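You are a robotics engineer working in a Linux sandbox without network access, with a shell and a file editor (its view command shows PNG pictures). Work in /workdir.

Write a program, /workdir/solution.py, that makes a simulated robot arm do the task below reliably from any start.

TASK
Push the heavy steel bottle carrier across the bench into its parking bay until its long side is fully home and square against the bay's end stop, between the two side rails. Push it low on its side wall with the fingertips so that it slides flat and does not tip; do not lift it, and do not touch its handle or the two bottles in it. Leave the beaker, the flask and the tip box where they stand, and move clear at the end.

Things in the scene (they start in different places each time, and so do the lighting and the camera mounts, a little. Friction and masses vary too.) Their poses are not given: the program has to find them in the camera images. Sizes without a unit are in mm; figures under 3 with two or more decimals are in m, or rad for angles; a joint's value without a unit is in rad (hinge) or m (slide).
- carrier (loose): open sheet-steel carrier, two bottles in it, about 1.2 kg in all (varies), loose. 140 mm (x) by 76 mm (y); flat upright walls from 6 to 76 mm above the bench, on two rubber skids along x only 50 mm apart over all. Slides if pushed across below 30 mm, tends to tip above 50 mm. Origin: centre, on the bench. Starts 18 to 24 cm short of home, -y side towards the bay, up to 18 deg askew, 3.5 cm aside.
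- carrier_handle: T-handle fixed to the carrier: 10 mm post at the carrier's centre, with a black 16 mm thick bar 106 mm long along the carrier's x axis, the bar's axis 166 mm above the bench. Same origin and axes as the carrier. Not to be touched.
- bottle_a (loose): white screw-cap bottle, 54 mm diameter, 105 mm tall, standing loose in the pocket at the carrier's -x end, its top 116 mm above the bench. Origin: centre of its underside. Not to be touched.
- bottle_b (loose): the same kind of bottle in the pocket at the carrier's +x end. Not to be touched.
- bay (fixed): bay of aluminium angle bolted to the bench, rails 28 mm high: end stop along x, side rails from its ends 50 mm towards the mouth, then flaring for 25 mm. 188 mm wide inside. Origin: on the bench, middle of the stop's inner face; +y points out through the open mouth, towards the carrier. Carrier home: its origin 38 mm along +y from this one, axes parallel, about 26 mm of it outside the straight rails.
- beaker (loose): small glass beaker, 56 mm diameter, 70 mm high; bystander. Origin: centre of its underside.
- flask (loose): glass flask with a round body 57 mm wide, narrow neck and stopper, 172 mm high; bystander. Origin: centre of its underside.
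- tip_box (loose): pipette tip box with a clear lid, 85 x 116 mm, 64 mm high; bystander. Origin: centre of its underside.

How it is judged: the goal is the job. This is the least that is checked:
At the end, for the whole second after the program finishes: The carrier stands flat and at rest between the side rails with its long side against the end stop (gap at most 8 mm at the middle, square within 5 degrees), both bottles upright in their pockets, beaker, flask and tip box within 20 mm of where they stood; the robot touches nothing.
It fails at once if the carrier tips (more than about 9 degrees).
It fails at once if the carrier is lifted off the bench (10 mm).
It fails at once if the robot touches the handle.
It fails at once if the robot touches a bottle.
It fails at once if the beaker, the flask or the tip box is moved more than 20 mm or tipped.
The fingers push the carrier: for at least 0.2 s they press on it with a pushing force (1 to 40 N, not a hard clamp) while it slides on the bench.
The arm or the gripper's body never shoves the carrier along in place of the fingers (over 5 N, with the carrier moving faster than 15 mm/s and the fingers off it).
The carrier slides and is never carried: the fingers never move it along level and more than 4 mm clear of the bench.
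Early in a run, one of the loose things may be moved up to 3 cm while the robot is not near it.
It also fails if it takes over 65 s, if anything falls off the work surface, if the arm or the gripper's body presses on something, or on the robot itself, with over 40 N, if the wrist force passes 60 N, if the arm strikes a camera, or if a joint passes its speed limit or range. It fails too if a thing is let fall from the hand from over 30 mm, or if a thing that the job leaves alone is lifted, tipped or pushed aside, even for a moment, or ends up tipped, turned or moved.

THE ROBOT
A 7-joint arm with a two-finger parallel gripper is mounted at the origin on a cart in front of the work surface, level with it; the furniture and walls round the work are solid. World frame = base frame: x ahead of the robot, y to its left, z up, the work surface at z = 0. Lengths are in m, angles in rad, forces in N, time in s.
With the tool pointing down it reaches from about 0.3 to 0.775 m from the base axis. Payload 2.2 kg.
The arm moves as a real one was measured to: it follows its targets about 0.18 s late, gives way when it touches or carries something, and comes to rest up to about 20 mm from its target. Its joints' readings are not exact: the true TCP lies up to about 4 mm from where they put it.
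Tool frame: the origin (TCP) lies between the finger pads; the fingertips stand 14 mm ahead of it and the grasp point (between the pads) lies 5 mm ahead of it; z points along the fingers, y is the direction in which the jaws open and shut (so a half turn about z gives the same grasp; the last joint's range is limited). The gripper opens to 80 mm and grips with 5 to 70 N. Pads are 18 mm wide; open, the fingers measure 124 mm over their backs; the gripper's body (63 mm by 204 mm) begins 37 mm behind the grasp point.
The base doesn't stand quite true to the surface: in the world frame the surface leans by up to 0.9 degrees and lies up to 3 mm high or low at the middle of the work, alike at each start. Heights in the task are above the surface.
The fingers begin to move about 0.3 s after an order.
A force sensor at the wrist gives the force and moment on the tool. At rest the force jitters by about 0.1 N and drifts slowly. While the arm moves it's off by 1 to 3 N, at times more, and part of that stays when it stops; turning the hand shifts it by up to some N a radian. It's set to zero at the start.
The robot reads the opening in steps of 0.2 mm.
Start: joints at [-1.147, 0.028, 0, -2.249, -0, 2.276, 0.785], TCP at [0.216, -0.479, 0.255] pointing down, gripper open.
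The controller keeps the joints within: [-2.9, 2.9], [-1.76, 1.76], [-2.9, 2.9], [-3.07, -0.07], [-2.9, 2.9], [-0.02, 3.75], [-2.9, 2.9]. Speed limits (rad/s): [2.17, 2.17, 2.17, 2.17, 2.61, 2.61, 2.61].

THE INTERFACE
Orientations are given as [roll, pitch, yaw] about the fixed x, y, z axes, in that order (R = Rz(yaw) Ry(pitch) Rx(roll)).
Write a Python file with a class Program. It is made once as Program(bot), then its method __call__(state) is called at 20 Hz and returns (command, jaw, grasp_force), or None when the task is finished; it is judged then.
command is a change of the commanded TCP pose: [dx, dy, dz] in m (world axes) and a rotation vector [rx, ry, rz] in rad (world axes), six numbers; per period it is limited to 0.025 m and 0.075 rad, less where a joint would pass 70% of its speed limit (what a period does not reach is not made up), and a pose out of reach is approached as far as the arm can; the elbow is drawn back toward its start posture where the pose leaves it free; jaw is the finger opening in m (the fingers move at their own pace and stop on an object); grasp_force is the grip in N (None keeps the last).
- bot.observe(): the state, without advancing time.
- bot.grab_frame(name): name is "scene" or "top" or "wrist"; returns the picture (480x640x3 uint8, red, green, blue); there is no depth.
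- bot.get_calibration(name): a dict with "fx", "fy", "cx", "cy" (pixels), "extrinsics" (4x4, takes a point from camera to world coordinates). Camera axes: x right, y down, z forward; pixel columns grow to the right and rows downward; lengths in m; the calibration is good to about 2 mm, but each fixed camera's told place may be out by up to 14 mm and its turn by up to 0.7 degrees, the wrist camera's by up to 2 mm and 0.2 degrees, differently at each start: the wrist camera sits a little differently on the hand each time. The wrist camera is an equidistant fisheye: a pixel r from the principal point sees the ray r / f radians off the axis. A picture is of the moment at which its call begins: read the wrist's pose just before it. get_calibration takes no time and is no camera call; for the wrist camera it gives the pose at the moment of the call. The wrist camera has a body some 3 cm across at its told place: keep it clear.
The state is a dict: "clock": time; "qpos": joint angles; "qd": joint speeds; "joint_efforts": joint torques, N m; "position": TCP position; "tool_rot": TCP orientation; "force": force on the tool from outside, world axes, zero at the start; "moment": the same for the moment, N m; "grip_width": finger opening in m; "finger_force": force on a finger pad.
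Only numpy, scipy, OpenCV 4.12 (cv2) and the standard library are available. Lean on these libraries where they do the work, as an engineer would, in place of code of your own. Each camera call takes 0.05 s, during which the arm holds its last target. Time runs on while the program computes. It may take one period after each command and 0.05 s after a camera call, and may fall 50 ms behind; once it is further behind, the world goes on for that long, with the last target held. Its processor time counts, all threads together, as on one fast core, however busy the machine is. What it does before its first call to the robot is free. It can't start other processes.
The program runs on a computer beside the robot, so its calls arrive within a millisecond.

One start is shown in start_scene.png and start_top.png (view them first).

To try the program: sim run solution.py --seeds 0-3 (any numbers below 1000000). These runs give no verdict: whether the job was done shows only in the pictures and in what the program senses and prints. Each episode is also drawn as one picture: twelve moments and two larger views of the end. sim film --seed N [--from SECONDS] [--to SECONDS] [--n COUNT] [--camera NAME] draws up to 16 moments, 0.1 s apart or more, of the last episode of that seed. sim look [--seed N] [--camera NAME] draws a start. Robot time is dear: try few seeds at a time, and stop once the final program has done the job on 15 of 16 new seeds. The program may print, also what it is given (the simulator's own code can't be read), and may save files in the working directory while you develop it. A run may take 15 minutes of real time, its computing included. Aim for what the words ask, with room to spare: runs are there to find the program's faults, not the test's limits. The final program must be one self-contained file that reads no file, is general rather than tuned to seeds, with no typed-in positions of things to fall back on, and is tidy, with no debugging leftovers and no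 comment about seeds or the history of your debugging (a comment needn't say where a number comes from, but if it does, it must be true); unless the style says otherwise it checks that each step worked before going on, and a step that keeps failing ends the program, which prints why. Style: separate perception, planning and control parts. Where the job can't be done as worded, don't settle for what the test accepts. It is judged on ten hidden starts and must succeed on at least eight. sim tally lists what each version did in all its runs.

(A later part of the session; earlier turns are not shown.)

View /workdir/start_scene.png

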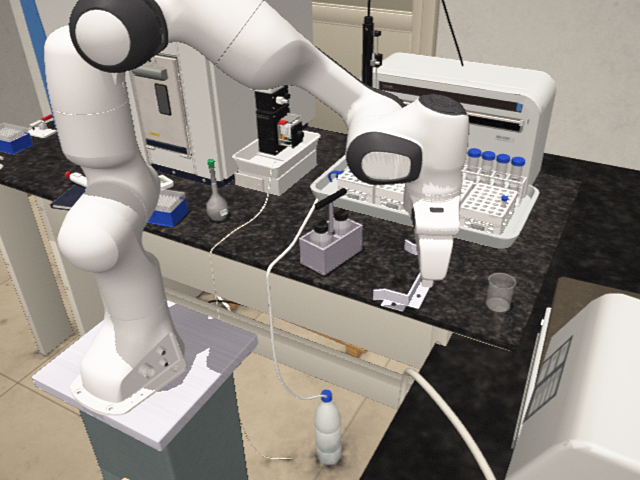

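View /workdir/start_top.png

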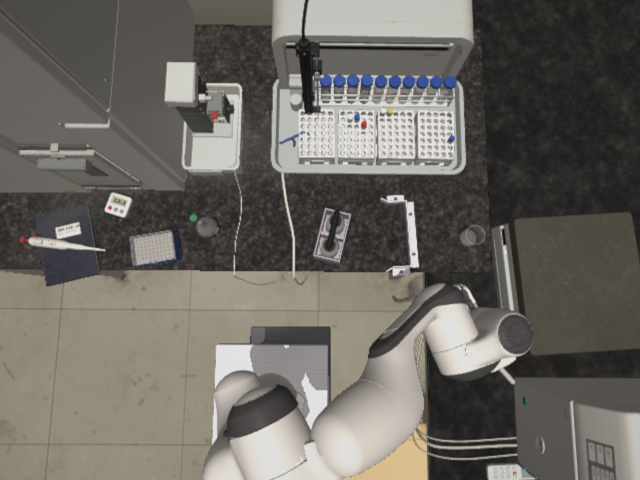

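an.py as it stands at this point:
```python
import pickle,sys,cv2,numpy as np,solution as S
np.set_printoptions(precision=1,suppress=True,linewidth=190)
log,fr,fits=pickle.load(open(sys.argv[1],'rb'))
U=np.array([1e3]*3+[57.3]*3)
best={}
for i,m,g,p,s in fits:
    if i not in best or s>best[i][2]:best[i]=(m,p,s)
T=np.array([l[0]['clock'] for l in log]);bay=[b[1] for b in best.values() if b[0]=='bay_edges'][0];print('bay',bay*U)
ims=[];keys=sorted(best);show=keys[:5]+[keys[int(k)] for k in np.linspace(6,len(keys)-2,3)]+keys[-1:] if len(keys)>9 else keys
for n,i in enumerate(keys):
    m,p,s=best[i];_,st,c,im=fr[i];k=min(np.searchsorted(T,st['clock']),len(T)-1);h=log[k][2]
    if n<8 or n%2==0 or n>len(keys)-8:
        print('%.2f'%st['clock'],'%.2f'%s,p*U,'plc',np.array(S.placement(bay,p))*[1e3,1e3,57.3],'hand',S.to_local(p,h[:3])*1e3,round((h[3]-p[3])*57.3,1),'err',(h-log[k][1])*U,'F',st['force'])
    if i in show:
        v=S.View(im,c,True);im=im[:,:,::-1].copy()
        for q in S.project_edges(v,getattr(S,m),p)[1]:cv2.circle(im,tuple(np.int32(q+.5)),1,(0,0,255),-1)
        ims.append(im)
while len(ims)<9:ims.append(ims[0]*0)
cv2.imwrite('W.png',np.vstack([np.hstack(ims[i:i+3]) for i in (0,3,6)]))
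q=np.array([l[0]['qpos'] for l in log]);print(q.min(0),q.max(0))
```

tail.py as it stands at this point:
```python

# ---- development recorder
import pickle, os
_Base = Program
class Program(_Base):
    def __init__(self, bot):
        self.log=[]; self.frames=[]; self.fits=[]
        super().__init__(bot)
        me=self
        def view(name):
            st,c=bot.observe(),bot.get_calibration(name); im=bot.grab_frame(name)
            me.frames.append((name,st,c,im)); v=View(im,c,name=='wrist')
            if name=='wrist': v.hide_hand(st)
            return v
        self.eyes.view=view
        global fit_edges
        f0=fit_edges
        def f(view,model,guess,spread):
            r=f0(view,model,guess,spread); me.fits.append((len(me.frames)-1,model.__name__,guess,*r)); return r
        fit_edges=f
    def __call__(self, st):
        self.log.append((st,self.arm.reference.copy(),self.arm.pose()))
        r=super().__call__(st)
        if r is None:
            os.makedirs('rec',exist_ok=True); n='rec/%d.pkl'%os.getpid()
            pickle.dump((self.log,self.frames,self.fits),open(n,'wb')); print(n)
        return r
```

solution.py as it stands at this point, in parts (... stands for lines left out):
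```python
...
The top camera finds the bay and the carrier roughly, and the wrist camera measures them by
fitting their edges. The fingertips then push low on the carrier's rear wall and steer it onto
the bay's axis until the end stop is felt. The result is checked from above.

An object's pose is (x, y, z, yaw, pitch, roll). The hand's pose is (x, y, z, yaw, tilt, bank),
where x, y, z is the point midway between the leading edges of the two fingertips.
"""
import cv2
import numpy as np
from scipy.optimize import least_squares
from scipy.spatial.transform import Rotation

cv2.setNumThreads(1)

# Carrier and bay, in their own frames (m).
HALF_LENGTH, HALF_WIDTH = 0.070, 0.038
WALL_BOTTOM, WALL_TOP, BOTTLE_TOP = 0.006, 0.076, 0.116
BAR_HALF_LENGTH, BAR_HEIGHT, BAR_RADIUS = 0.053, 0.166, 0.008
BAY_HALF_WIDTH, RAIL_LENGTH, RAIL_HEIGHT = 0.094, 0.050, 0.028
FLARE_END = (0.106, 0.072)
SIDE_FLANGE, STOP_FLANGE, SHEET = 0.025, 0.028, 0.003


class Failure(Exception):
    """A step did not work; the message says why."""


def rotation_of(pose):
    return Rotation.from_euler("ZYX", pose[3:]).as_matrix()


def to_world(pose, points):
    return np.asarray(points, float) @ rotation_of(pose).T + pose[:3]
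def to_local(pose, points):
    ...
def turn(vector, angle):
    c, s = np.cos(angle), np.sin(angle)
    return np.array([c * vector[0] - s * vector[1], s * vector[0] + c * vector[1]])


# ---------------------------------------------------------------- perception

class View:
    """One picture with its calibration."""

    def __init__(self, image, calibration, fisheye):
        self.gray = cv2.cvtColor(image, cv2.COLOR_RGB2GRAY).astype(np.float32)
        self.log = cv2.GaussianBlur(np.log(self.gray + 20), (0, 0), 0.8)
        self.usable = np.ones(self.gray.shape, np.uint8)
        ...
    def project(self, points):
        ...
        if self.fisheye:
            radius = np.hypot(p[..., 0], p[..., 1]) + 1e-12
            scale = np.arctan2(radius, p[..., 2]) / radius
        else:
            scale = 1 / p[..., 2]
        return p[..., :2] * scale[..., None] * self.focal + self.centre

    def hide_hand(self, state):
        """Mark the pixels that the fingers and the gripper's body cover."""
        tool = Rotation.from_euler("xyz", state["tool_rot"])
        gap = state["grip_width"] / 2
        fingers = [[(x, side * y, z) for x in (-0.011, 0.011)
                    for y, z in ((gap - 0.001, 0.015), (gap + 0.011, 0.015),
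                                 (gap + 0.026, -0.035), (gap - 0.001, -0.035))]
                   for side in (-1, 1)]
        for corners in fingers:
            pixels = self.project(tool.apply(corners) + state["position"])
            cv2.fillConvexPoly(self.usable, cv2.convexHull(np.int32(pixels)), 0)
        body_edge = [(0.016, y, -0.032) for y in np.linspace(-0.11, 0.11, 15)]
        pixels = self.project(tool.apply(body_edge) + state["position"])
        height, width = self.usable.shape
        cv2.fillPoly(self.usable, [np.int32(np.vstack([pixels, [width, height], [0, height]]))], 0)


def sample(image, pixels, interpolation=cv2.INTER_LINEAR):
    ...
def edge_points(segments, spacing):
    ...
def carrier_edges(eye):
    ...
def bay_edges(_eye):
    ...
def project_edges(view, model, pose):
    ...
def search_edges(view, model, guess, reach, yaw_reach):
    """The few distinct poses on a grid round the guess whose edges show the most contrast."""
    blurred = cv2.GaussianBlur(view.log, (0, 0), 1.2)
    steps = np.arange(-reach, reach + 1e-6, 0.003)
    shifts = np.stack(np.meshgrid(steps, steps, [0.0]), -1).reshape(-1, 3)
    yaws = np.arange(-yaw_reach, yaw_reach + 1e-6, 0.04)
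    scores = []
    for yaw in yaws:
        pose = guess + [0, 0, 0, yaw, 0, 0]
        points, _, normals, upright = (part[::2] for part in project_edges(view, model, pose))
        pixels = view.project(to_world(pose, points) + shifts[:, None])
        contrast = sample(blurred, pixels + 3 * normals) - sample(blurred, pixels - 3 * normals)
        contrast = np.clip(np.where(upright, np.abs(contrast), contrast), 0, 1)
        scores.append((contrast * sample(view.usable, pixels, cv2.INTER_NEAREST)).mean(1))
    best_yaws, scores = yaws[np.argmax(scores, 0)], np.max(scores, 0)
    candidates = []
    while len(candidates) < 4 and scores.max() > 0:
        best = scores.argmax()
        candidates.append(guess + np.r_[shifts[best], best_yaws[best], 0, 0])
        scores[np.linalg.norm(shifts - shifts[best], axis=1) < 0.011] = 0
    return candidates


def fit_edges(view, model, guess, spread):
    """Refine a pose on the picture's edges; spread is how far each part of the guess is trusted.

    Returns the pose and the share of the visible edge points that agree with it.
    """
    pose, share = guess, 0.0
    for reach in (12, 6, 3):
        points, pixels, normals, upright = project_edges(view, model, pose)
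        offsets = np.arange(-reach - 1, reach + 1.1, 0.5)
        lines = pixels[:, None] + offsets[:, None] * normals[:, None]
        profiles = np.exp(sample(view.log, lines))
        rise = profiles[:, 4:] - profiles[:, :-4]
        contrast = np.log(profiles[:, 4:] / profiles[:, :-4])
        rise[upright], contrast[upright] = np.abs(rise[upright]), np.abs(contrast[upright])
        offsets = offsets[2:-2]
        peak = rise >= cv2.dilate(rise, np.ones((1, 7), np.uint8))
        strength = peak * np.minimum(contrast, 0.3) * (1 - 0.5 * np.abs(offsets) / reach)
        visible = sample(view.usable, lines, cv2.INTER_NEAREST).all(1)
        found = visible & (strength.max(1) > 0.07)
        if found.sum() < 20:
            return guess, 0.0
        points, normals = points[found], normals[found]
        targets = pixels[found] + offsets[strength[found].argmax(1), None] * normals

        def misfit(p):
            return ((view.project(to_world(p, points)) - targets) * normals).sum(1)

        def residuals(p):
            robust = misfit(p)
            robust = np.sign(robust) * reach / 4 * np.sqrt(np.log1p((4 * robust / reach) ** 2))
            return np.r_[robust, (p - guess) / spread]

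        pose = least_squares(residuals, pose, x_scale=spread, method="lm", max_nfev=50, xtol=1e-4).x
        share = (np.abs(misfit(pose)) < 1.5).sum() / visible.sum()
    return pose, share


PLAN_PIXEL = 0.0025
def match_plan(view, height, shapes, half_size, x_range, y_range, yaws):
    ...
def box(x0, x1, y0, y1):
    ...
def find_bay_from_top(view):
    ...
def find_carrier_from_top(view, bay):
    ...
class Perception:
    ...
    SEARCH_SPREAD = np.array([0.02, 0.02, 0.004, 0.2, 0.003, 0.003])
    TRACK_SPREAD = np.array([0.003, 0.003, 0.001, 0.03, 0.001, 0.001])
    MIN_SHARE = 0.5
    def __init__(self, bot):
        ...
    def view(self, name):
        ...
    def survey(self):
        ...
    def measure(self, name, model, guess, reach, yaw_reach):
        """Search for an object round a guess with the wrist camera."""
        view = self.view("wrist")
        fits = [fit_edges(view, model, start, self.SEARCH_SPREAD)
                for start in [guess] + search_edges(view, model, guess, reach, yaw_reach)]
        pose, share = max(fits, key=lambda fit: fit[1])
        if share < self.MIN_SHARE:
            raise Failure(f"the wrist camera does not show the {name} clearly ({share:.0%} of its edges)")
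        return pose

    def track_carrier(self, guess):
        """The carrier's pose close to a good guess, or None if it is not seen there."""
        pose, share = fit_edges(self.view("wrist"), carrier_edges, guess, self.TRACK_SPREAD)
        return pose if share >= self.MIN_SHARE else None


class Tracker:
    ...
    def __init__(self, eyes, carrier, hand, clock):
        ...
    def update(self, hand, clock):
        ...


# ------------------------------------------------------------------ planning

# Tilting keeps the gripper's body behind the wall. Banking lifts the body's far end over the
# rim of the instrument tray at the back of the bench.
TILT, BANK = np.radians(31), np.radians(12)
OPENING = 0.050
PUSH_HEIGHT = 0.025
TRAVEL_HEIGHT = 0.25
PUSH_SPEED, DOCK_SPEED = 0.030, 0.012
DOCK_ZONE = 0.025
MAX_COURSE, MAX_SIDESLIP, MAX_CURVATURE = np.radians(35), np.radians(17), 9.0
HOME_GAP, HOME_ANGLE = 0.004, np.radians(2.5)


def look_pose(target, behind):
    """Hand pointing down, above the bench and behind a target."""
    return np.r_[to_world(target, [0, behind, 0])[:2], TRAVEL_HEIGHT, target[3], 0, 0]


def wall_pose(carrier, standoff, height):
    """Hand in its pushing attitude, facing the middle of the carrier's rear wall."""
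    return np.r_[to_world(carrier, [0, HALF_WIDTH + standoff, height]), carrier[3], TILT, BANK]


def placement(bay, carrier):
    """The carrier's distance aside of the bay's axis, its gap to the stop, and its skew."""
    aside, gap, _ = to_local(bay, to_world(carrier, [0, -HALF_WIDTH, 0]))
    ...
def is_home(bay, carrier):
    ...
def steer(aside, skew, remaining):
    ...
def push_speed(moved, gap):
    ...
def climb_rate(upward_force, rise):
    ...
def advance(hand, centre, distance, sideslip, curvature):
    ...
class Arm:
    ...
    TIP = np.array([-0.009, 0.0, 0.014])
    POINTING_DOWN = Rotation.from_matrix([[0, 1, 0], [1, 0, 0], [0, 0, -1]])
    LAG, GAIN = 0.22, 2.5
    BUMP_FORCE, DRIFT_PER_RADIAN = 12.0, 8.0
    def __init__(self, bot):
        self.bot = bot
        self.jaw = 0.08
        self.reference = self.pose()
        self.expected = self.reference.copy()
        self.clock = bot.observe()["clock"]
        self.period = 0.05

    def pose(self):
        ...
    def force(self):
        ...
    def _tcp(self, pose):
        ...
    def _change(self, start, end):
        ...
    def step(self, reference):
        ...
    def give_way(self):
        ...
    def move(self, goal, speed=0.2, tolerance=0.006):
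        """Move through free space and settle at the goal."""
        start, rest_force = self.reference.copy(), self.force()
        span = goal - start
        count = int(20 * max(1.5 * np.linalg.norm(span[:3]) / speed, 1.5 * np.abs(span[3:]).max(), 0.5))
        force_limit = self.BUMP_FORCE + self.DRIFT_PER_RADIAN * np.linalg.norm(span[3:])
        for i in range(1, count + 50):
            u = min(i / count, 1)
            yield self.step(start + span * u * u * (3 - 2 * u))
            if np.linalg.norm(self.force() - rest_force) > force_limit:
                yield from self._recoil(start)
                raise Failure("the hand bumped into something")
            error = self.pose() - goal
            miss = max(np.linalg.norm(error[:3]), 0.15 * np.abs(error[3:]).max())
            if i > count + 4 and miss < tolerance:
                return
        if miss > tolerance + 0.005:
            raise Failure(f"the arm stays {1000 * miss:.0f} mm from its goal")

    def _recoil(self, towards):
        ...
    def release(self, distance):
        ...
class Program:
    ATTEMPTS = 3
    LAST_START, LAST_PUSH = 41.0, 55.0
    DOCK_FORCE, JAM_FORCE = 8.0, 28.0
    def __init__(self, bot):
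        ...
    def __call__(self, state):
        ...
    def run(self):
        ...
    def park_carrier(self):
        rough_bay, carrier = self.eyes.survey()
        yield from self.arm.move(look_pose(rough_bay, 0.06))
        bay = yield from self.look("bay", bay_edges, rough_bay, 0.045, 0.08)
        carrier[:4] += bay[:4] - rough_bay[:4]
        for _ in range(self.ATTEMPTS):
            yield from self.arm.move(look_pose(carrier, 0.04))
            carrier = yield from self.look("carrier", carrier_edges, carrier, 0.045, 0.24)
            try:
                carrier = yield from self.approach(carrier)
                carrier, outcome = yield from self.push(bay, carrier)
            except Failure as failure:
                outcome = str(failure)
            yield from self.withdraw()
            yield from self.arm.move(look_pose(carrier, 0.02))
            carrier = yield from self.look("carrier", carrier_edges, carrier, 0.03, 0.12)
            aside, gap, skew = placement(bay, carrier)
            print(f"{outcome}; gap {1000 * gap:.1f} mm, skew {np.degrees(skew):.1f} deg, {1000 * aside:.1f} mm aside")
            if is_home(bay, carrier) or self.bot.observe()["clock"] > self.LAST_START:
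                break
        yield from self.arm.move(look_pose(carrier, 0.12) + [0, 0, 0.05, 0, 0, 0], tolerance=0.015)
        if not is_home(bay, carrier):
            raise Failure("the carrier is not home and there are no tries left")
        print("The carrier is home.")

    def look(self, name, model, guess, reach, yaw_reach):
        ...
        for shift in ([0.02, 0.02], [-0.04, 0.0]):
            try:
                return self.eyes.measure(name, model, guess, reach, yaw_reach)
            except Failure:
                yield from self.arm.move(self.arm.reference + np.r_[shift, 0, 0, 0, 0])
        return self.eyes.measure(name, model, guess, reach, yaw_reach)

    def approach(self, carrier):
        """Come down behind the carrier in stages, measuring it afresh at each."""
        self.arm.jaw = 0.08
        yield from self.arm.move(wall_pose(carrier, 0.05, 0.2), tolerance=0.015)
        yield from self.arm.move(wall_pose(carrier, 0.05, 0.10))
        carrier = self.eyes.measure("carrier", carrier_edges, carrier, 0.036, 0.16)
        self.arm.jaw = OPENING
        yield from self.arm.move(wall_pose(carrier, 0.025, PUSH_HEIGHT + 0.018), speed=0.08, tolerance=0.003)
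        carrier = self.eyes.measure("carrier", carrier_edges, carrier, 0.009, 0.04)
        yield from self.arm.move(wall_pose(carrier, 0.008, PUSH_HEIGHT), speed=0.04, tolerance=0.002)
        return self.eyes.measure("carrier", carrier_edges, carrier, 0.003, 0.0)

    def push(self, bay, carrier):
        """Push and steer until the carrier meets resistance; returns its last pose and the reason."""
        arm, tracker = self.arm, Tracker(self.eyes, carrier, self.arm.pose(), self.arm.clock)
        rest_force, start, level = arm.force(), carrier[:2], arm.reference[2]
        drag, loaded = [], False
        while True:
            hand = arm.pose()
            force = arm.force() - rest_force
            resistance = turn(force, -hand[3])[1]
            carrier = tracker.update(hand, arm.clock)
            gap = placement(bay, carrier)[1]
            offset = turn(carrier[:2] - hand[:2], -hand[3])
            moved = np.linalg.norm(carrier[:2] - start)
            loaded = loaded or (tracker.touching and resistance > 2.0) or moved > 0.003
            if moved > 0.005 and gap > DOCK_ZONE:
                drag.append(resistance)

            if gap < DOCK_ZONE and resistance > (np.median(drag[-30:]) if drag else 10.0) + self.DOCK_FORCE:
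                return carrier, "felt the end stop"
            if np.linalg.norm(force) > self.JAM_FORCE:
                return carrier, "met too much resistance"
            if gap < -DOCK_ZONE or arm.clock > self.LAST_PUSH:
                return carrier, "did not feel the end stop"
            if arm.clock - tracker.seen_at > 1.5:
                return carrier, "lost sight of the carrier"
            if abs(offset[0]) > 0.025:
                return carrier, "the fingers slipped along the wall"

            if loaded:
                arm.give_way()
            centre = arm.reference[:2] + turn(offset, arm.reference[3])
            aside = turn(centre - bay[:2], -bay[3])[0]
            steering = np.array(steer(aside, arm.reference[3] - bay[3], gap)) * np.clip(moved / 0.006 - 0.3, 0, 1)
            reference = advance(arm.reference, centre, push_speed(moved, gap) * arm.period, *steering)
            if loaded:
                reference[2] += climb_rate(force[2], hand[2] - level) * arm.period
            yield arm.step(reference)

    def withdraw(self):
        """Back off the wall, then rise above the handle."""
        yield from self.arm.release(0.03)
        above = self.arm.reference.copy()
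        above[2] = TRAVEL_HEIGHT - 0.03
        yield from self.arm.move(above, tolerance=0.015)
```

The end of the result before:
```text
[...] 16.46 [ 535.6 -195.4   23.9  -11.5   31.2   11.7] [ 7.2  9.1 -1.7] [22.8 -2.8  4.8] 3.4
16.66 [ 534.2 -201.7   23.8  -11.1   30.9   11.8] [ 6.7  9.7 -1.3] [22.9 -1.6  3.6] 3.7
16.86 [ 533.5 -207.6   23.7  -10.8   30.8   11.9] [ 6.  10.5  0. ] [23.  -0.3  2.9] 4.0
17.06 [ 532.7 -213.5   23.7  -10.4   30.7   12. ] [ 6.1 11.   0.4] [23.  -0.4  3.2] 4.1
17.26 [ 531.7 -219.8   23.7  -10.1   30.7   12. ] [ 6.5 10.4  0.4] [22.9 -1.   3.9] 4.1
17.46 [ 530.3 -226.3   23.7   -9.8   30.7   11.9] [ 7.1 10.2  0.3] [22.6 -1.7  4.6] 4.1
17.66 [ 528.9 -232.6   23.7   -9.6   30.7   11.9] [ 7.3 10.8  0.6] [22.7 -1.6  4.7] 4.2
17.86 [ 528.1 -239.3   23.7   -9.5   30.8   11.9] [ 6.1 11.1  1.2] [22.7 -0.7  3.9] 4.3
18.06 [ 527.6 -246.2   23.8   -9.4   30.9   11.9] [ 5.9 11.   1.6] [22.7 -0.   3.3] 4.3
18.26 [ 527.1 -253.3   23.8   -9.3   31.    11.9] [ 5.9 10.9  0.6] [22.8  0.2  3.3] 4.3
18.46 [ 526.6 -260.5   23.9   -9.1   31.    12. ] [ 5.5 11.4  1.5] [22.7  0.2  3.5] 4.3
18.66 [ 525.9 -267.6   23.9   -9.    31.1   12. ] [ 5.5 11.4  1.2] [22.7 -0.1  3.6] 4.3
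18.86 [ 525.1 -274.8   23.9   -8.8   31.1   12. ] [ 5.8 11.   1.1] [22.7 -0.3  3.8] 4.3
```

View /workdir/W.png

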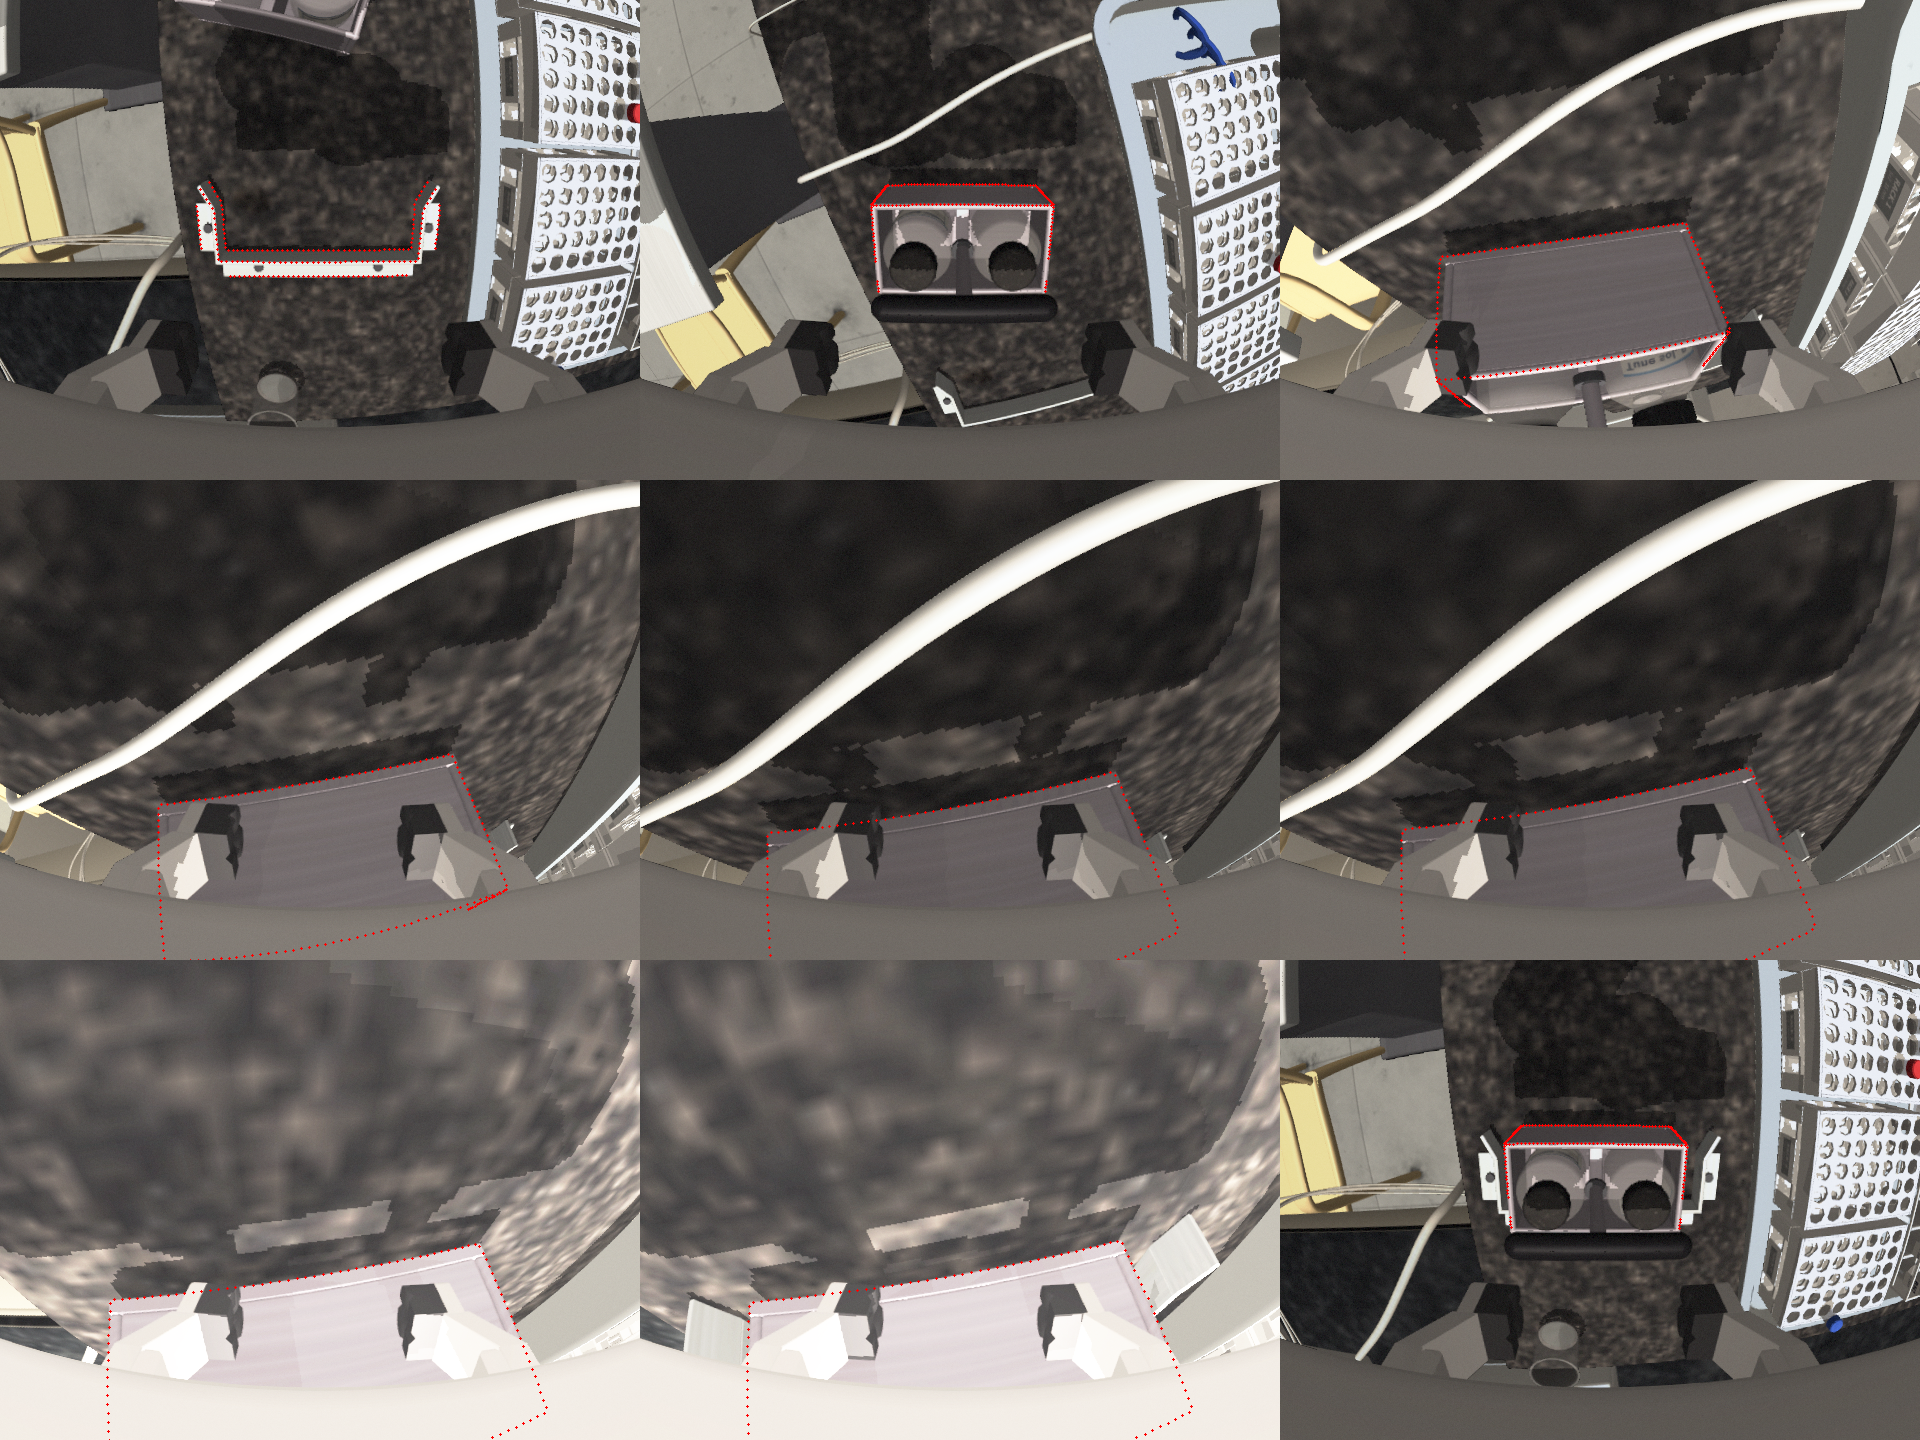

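```bash
cd /workdir; python3 - <<'E'
s=open('solution.py').read()
def rep(a,b):
    global s
    assert s.count(a)==1,a
    s=s.replace(a,b)
rep('''    Returns the pose and the share of the visible edge points that agree with it.
    """
    pose, share = guess, 0.0
''','''    The fit's share is the part of the visible edge points that agree with it. Its quality also
    weighs their contrast, which tells the outline from the faint seams beside it.
    """
    pose = guess
''')
rep("            return guess, 0.0\n","            return Fit(guess, 0.0, 0.0)\n")
rep('''        targets = pixels[found] + offsets[strength[found].argmax(1), None] * normals
''','''        chosen = strength[found].argmax(1)
        targets = pixels[found] + offsets[chosen, None] * normals
''')
rep('''        share = (np.abs(misfit(pose)) < 1.5).sum() / visible.sum()
    return pose, share
''','''    agrees = np.abs(misfit(pose)) < 1.5
    weights = np.minimum(contrast[found, chosen], 0.5)
    return Fit(pose, agrees.sum() / visible.sum(), weights[agrees].sum() / visible.sum())
''')
rep('''        pose, share = max(fits, key=lambda fit: fit[1])
''','''        pose, share, _ = max(fits, key=lambda fit: fit.quality)
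''')
rep("        pose, share = fit_edges(self","        pose, share, _ = fit_edges(self")
rep("import cv2\n","from collections import namedtuple\n\nimport cv2\n")
rep("class View:",'''Fit = namedtuple("Fit", "pose share quality")


class View:''')
open('solution.py','w').write(s)
t=open('tail.py').read().replace("guess,*r))","guess,*r[:2]))");open('tail.py','w').write(t)
E
cat > st.py <<'E'
import pickle,glob,numpy as np,solution as S
np.set_printoptions(precision=1,suppress=True,linewidth=190)
rng=np.random.default_rng(0)
class P(S.Perception):
    def view(s,n):return s.v
e=P(None)
for f in sorted(glob.glob('rec/*.pkl')):
    log,fr,fits=pickle.load(open(f,'rb'));out=[]
    for i,model,reach,yr,d,dy in((1,S.bay_edges,.045,.08,.035,.05),(2,S.carrier_edges,.045,.24,.04,.2),(3,S.carrier_edges,.036,.16,.032,.1),(4,S.carrier_edges,.009,.04,.007,.02),(5,S.carrier_edges,.003,0,.003,.01),(len(fr)-1,S.carrier_edges,.03,.12,.015,.05)):
        _,st,c,im=fr[i];e.v=S.View(im,c,True);e.v.hide_hand(st)
        g0=[x for x in fits if x[0]==(i if i!=5 else 7)][0][3 if i==5 else 2];t=e.measure('',model,g0,max(reach,.009),yr);E=[]
        for k in range(8):
            a=rng.uniform(0,6.28);g=t+[d*np.cos(a),d*np.sin(a),rng.uniform(-.004,.004),rng.uniform(-dy,dy),0,0]
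            try:E.append(np.linalg.norm(e.measure('',model,g,reach,yr)[:3]-t[:3])*1e3)
            except S.Failure:E.append(999)
        out.append(max(E))
    print(f,np.array(out))
E
python3 st.py
```

```text
rec/1127.pkl [ 0.2  0.3  0.8 11.7  9.9  0.2]
rec/1209.pkl [0.4 0.3 0.5 0.1 4.6 0.2]
rec/1210.pkl [0.4 0.4 0.2 0.1 0.1 0.2]
rec/1312.pkl [0.2 0.4 0.3 7.9 0.1 0.3]
rec/1313.pkl [0.3 0.3 0.7 0.1 0.2 0.2]
rec/1316.pkl [0.4 0.3 0.2 9.7 0.2 0.3]
rec/1318.pkl [0.1 0.2 0.1 0.2 6.  0.3]
rec/1346.pkl [  0.1 999.    0.4   0.3   0.1   0.3]
rec/1349.pkl [0.3 0.3 0.2 0.2 0.2 0.3]
```

```bash
cd /workdir; python3 - <<'E'
s=open('solution.py').read()
def rep(a,b):
    global s
    assert s.count(a)==1,a
    s=s.replace(a,b)
rep('''    def hide_hand(''','''    def pixels_across(self, length, point):
        return length * self.focal[0] / np.linalg.norm(point - self.position)

    def hide_hand(''')
rep("    scores = []\n","    probe = max(3, view.pixels_across(0.003, guess[:3]))\n    scores = []\n")
rep("pixels + 3 * normals) - sample(blurred, pixels - 3 * normals)","pixels + probe * normals) - sample(blurred, pixels - probe * normals)")
rep("def fit_edges(view, model, guess, spread):","def fit_edges(view, model, guess, spread, first_reach):")
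rep("    for reach in (12, 6, 3):","    for reach in (round(first_reach), round(first_reach / 2), 3):")
rep("np.minimum(contrast, 0.3)","np.minimum(contrast, 0.5)")
rep('''        fits = [fit_edges(view, model, start, self.SEARCH_SPREAD)''','''        first_reach = max(10, view.pixels_across(0.009, guess[:3]))
        fits = [fit_edges(view, model, start, self.SEARCH_SPREAD, first_reach)''')
rep("self.TRACK_SPREAD)","self.TRACK_SPREAD, 12)")
rep('''    """Refine a pose on the picture's edges; spread is how far each part of the guess is trusted.

''','''    """Refine a pose on the picture's edges, looking for them within first_reach pixels.

    spread is how far each part of the guess may be out.
''')
open('solution.py','w').write(s)
t=open('tail.py').read().replace("guess,spread)","guess,*a)");open('tail.py','w').write(t)
E
sed -i 's/except S.Failure:E.append(999)/except S.Failure as x:E.append(999);print(x,(g-t)*1e3)/' st.py; python3 st.py; python3 an.py rec/1346.pkl >/dev/null
```

View /workdir/W.png

```text
rec/1127.pkl [0.3 0.3 0.4 0.1 6.9 0.2]
rec/1209.pkl [0.4 0.3 0.5 0.1 7.5 0.3]
rec/1210.pkl [0.2 0.4 0.1 0.1 0.1 0.2]
rec/1312.pkl [0.2 0.4 1.1 0.1 0.1 0.3]
rec/1313.pkl [0.3 0.3 0.6 0.1 1.8 0.2]
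rec/1316.pkl [0.4 0.4 0.2 0.1 0.2 0.3]
rec/1318.pkl [0.2 0.2 3.5 0.2 7.8 0.3]
the wrist camera does not show the  clearly (42% of its edges) [-1.6 40.  -1.5 24.3  0.   0. ]
the wrist camera does not show the  clearly (42% of its edges) [ 15.2  37.   -3.3 -66.7   0.    0. ]
rec/1346.pkl [  0.2 999.    0.3   0.3   6.3   0.4]
rec/1349.pkl [0.1 0.3 0.3 0.1 0.2 0.3]
```

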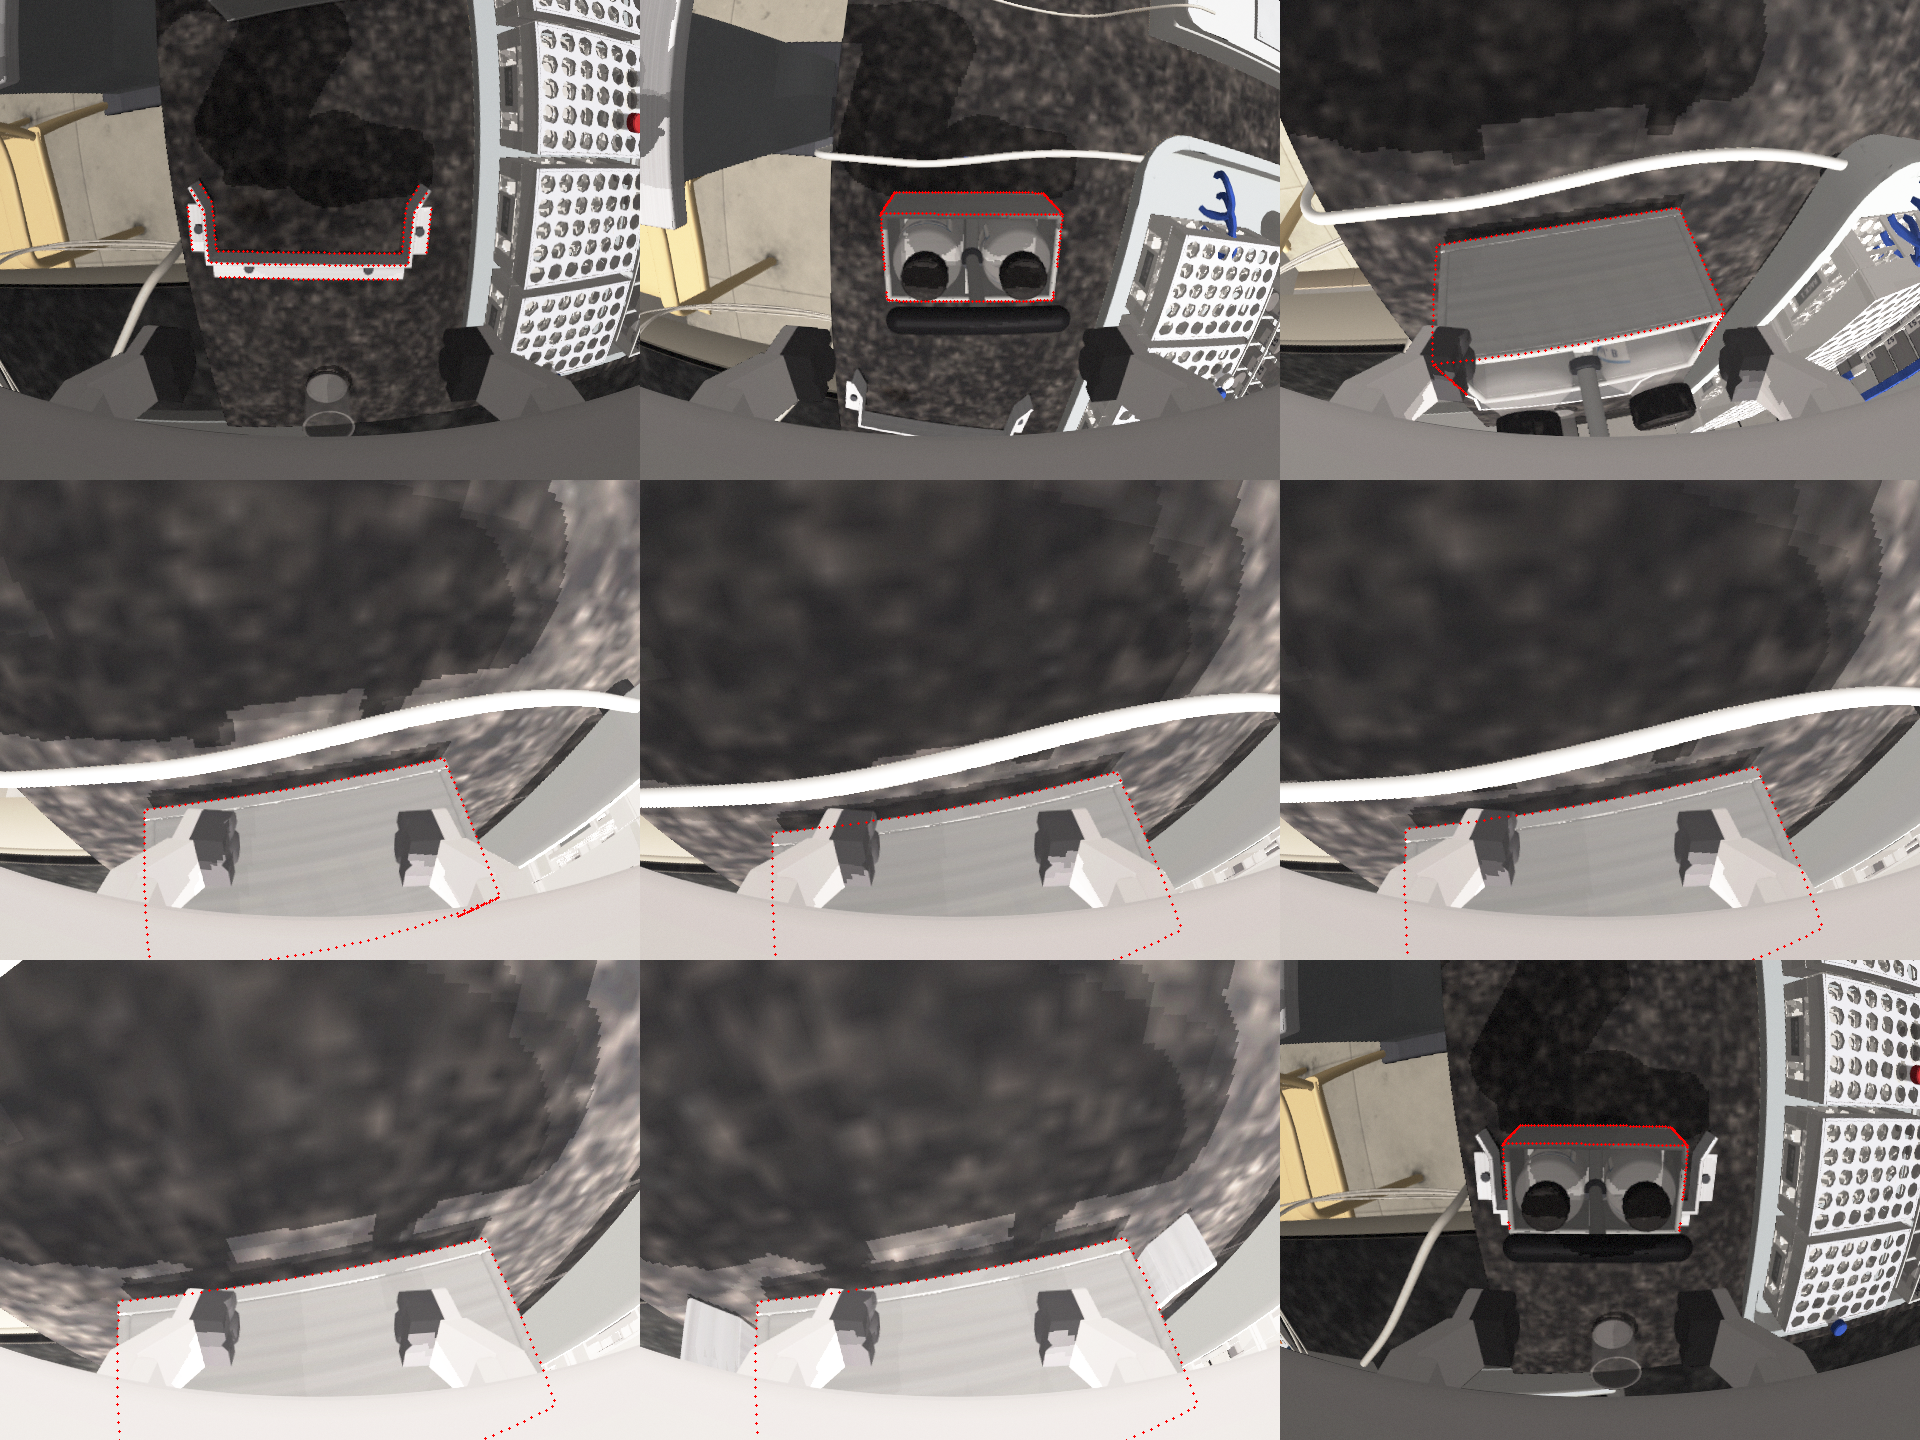

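```bash
cd /workdir; python3 - <<'E'
s=open('solution.py').read()
def rep(a,b):
    global s
    assert s.count(a)==1,a
    s=s.replace(a,b)
rep("len(candidates) < 4","len(candidates) < 7")
rep("np.abs(contrast), contrast), 0, 1)","np.abs(contrast), contrast), 0, 0.6)")
rep("key=lambda fit: fit.quality","key=lambda fit: fit.share * fit.quality")
rep('''        return self.eyes.measure("carrier", carrier_edges, carrier, 0.003, 0.0)
''','''        return carrier
''')
open('solution.py','w').write(s)
E
sed -i 's/(5,S.carrier_edges,.003,0,.003,.01),//; s/range(8)/range(14)/' st.py; python3 st.py
cat > st2.py <<'E'
import pickle,glob,numpy as np,solution as S
for f in sorted(glob.glob('rec/*.pkl')):
    log,fr,fits=pickle.load(open(f,'rb'));E=[];sh=[]
    for i,m,g,p,s in fits:
        if 5<i<len(fr)-1:
            v=S.View(fr[i][3],fr[i][2],True);v.hide_hand(fr[i][1]);r=S.fit_edges(v,S.carrier_edges,g,S.Perception.TRACK_SPREAD,12);E.append(np.linalg.norm(r.pose[:3]-p[:3])*1e3);sh.append(r.share)
    print(f,round(max(E),1),round(min(sh),2))
E
python3 st2.py
```

```text
rec/1127.pkl [0.3 0.3 1.4 0.2 0.3]
rec/1209.pkl [0.4 0.3 0.4 0.1 0.2]
rec/1210.pkl [0.3 0.5 0.4 0.2 0.3]
rec/1312.pkl [0.1 0.4 0.2 0.1 0.4]
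rec/1313.pkl [0.3 0.3 0.7 0.1 0.3]
rec/1316.pkl [0.5 0.4 0.3 0.1 0.3]
rec/1318.pkl [0.2 0.3 3.4 0.3 0.3]
rec/1346.pkl [0.4 0.3 0.2 0.2 0.4]
rec/1349.pkl [0.2 0.3 1.1 0.1 0.3]
rec/1127.pkl 0.2 0.8
rec/1209.pkl 0.0 0.77
rec/1210.pkl 0.0 0.83
rec/1312.pkl 0.0 0.82
rec/1313.pkl 1.0 0.72
rec/1316.pkl 0.0 0.81
rec/1318.pkl 0.1 0.73
rec/1346.pkl 0.0 0.75
rec/1349.pkl 0.1 0.82
```

```bash
cd /workdir; python3 - <<'E'
s=open('solution.py').read()
def rep(a,b):
    global s
    assert s.count(a)==1,a
    s=s.replace(a,b)
rep('''def rotation_of''','''class Bump(Failure):
    """The hand met something where it expected free space."""


def rotation_of''')
rep('raise Failure("the hand bumped','raise Bump("the hand bumped')
rep('''def wall_pose(carrier, standoff, height):
    """Hand in its pushing attitude, facing the middle of the carrier's rear wall."""
    return np.r_[to_world(carrier, [0, HALF''','''def wall_pose(carrier, along, standoff, height):
    """Hand in its pushing attitude, facing the carrier's rear wall."""
    return np.r_[to_world(carrier, [along, HALF''')
s=s.replace("wall_pose(carrier, 0.0","wall_pose(carrier, along, 0.0")
rep("def approach(self, carrier):","def approach(self, carrier, along):")
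rep("self.approach(carrier)","self.approach(carrier, along)")
rep("        for _ in range(self.ATTEMPTS):\n            yield from self.arm.move(look_pose(carrier, 0.04))\n            carrier = yield from self.look(\"carrier\", carrier_edges, carrier, 0.045, 0.24)\n",
"        yield from self.arm.move(look_pose(carrier, 0.04))\n        carrier = yield from self.look(\"carrier\", carrier_edges, carrier, 0.045, 0.24)\n        along = 0.0\n        for _ in range(self.ATTEMPTS):\n")
rep('''                outcome = str(failure)
''','''                outcome = str(failure)
                if isinstance(failure, Bump):
                    along = -SIDESTEP
''')
rep("PUSH_HEIGHT = 0.025\n","SIDESTEP = 0.012  # towards the robot and away from the instruments, after a bump\nPUSH_HEIGHT = 0.025\n")
rep("carrier, 0.03, 0.12)","carrier, 0.036, 0.16)")
rep("        self.arm.jaw = 0.08\n","")
rep('''        yield from self.arm.release(0.03)
''','''        yield from self.arm.release(0.03)
        self.arm.jaw = FULL_OPENING
''')
rep("self.jaw = 0.08","self.jaw = FULL_OPENING")
rep("OPENING = 0.050","PUSH_OPENING, FULL_OPENING = 0.050, 0.080")
rep("jaw = OPENING","jaw = PUSH_OPENING")
open('solution.py','w').write(s)
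E
cat solution.py > dev.py; cat >> dev.py <<'E'
_P0=Program
class Program(_P0):
    n=0
    def approach(self,c,a):
        self.n+=1
        c=yield from super().approach(c,a)
        if self.n==1: raise Bump('injected bump')
        return c
    def push(self,bay,c):
        if self.n==2:
            bay=bay.copy(); bay[:3]=to_world(bay,[0,.045,0])
        r=yield from super().push(bay,c)
        print(self.arm.clock); return r
E
cat tail.py >> dev.py; sim run dev.py --seeds 4,0 | tee out.txt;  python3 an.py $(grep -o 'rec/.*pkl' out.txt|tail -1) | awk 'NR%2'
```

```text
seed 4: stopped at 55.17 s: the program stopped with an error, or used up its computing time (55.17 s, 1.07 s of it while the program computed)
  peaks (forces smoothed over 0.04 s; joint_speed as a share of its limit): {'wrist_N': 18.26, 'joint_speed': 0.73}
  printed:
    Traceback (most recent call last):
      File "/workdir/dev.py", line 665, in __call__
        pickle.dump((self.log,self.frames,self.fits),open(n,'wb')); print(n)
        ~~~~~~~~~~~^^^^^^^^^^^^^^^^^^^^^^^^^^^^^^^^^^^^^^^^^^^^^^^
    OSError: [Errno 27] File too large
    injected bump; gap 206.1 mm, skew -11.5 deg, -2.0 mm aside
    33.05
    did not feel the end stop; gap 8.6 mm, skew -0.0 deg, -1.8 mm aside
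    48.7
    felt the end stop; gap 0.3 mm, skew -0.2 deg, -0.4 mm aside
    The carrier is home.
seed 0: stopped at 41.95 s: the program stopped with an error, or used up its computing time (41.95 s, 0.85 s of it while the program computed)
  peaks (forces smoothed over 0.04 s; joint_speed as a share of its limit): {'wrist_N': 20.1, 'joint_speed': 0.73}
  printed:
    Traceback (most recent call last):
      File "/workdir/dev.py", line 665, in __call__
        pickle.dump((self.log,self.frames,self.fits),open(n,'wb')); print(n)
        ~~~~~~~~~~~^^^^^^^^^^^^^^^^^^^^^^^^^^^^^^^^^^^^^^^^^^^^^^^
    OSError: [Errno 27] File too large
    injected bump; gap 237.7 mm, skew 7.8 deg, 25.0 mm aside
    36.575
    felt the end stop; gap 0.2 mm, skew -0.2 deg, -2.1 mm aside
    The carrier is home.
seed 0 drawn, picture: /workdir/pics/film_18_0.png
seed 4 drawn, picture: /workdir/pics/film_18_4.png
2 run
Traceback (most recent call last):
  File "/workdir/an.py", line 3, in <module>
    log,fr,fits=pickle.load(open(sys.argv[1],'rb'))
                                 ~~~~~~~~^^^
IndexError: list index out of range
```

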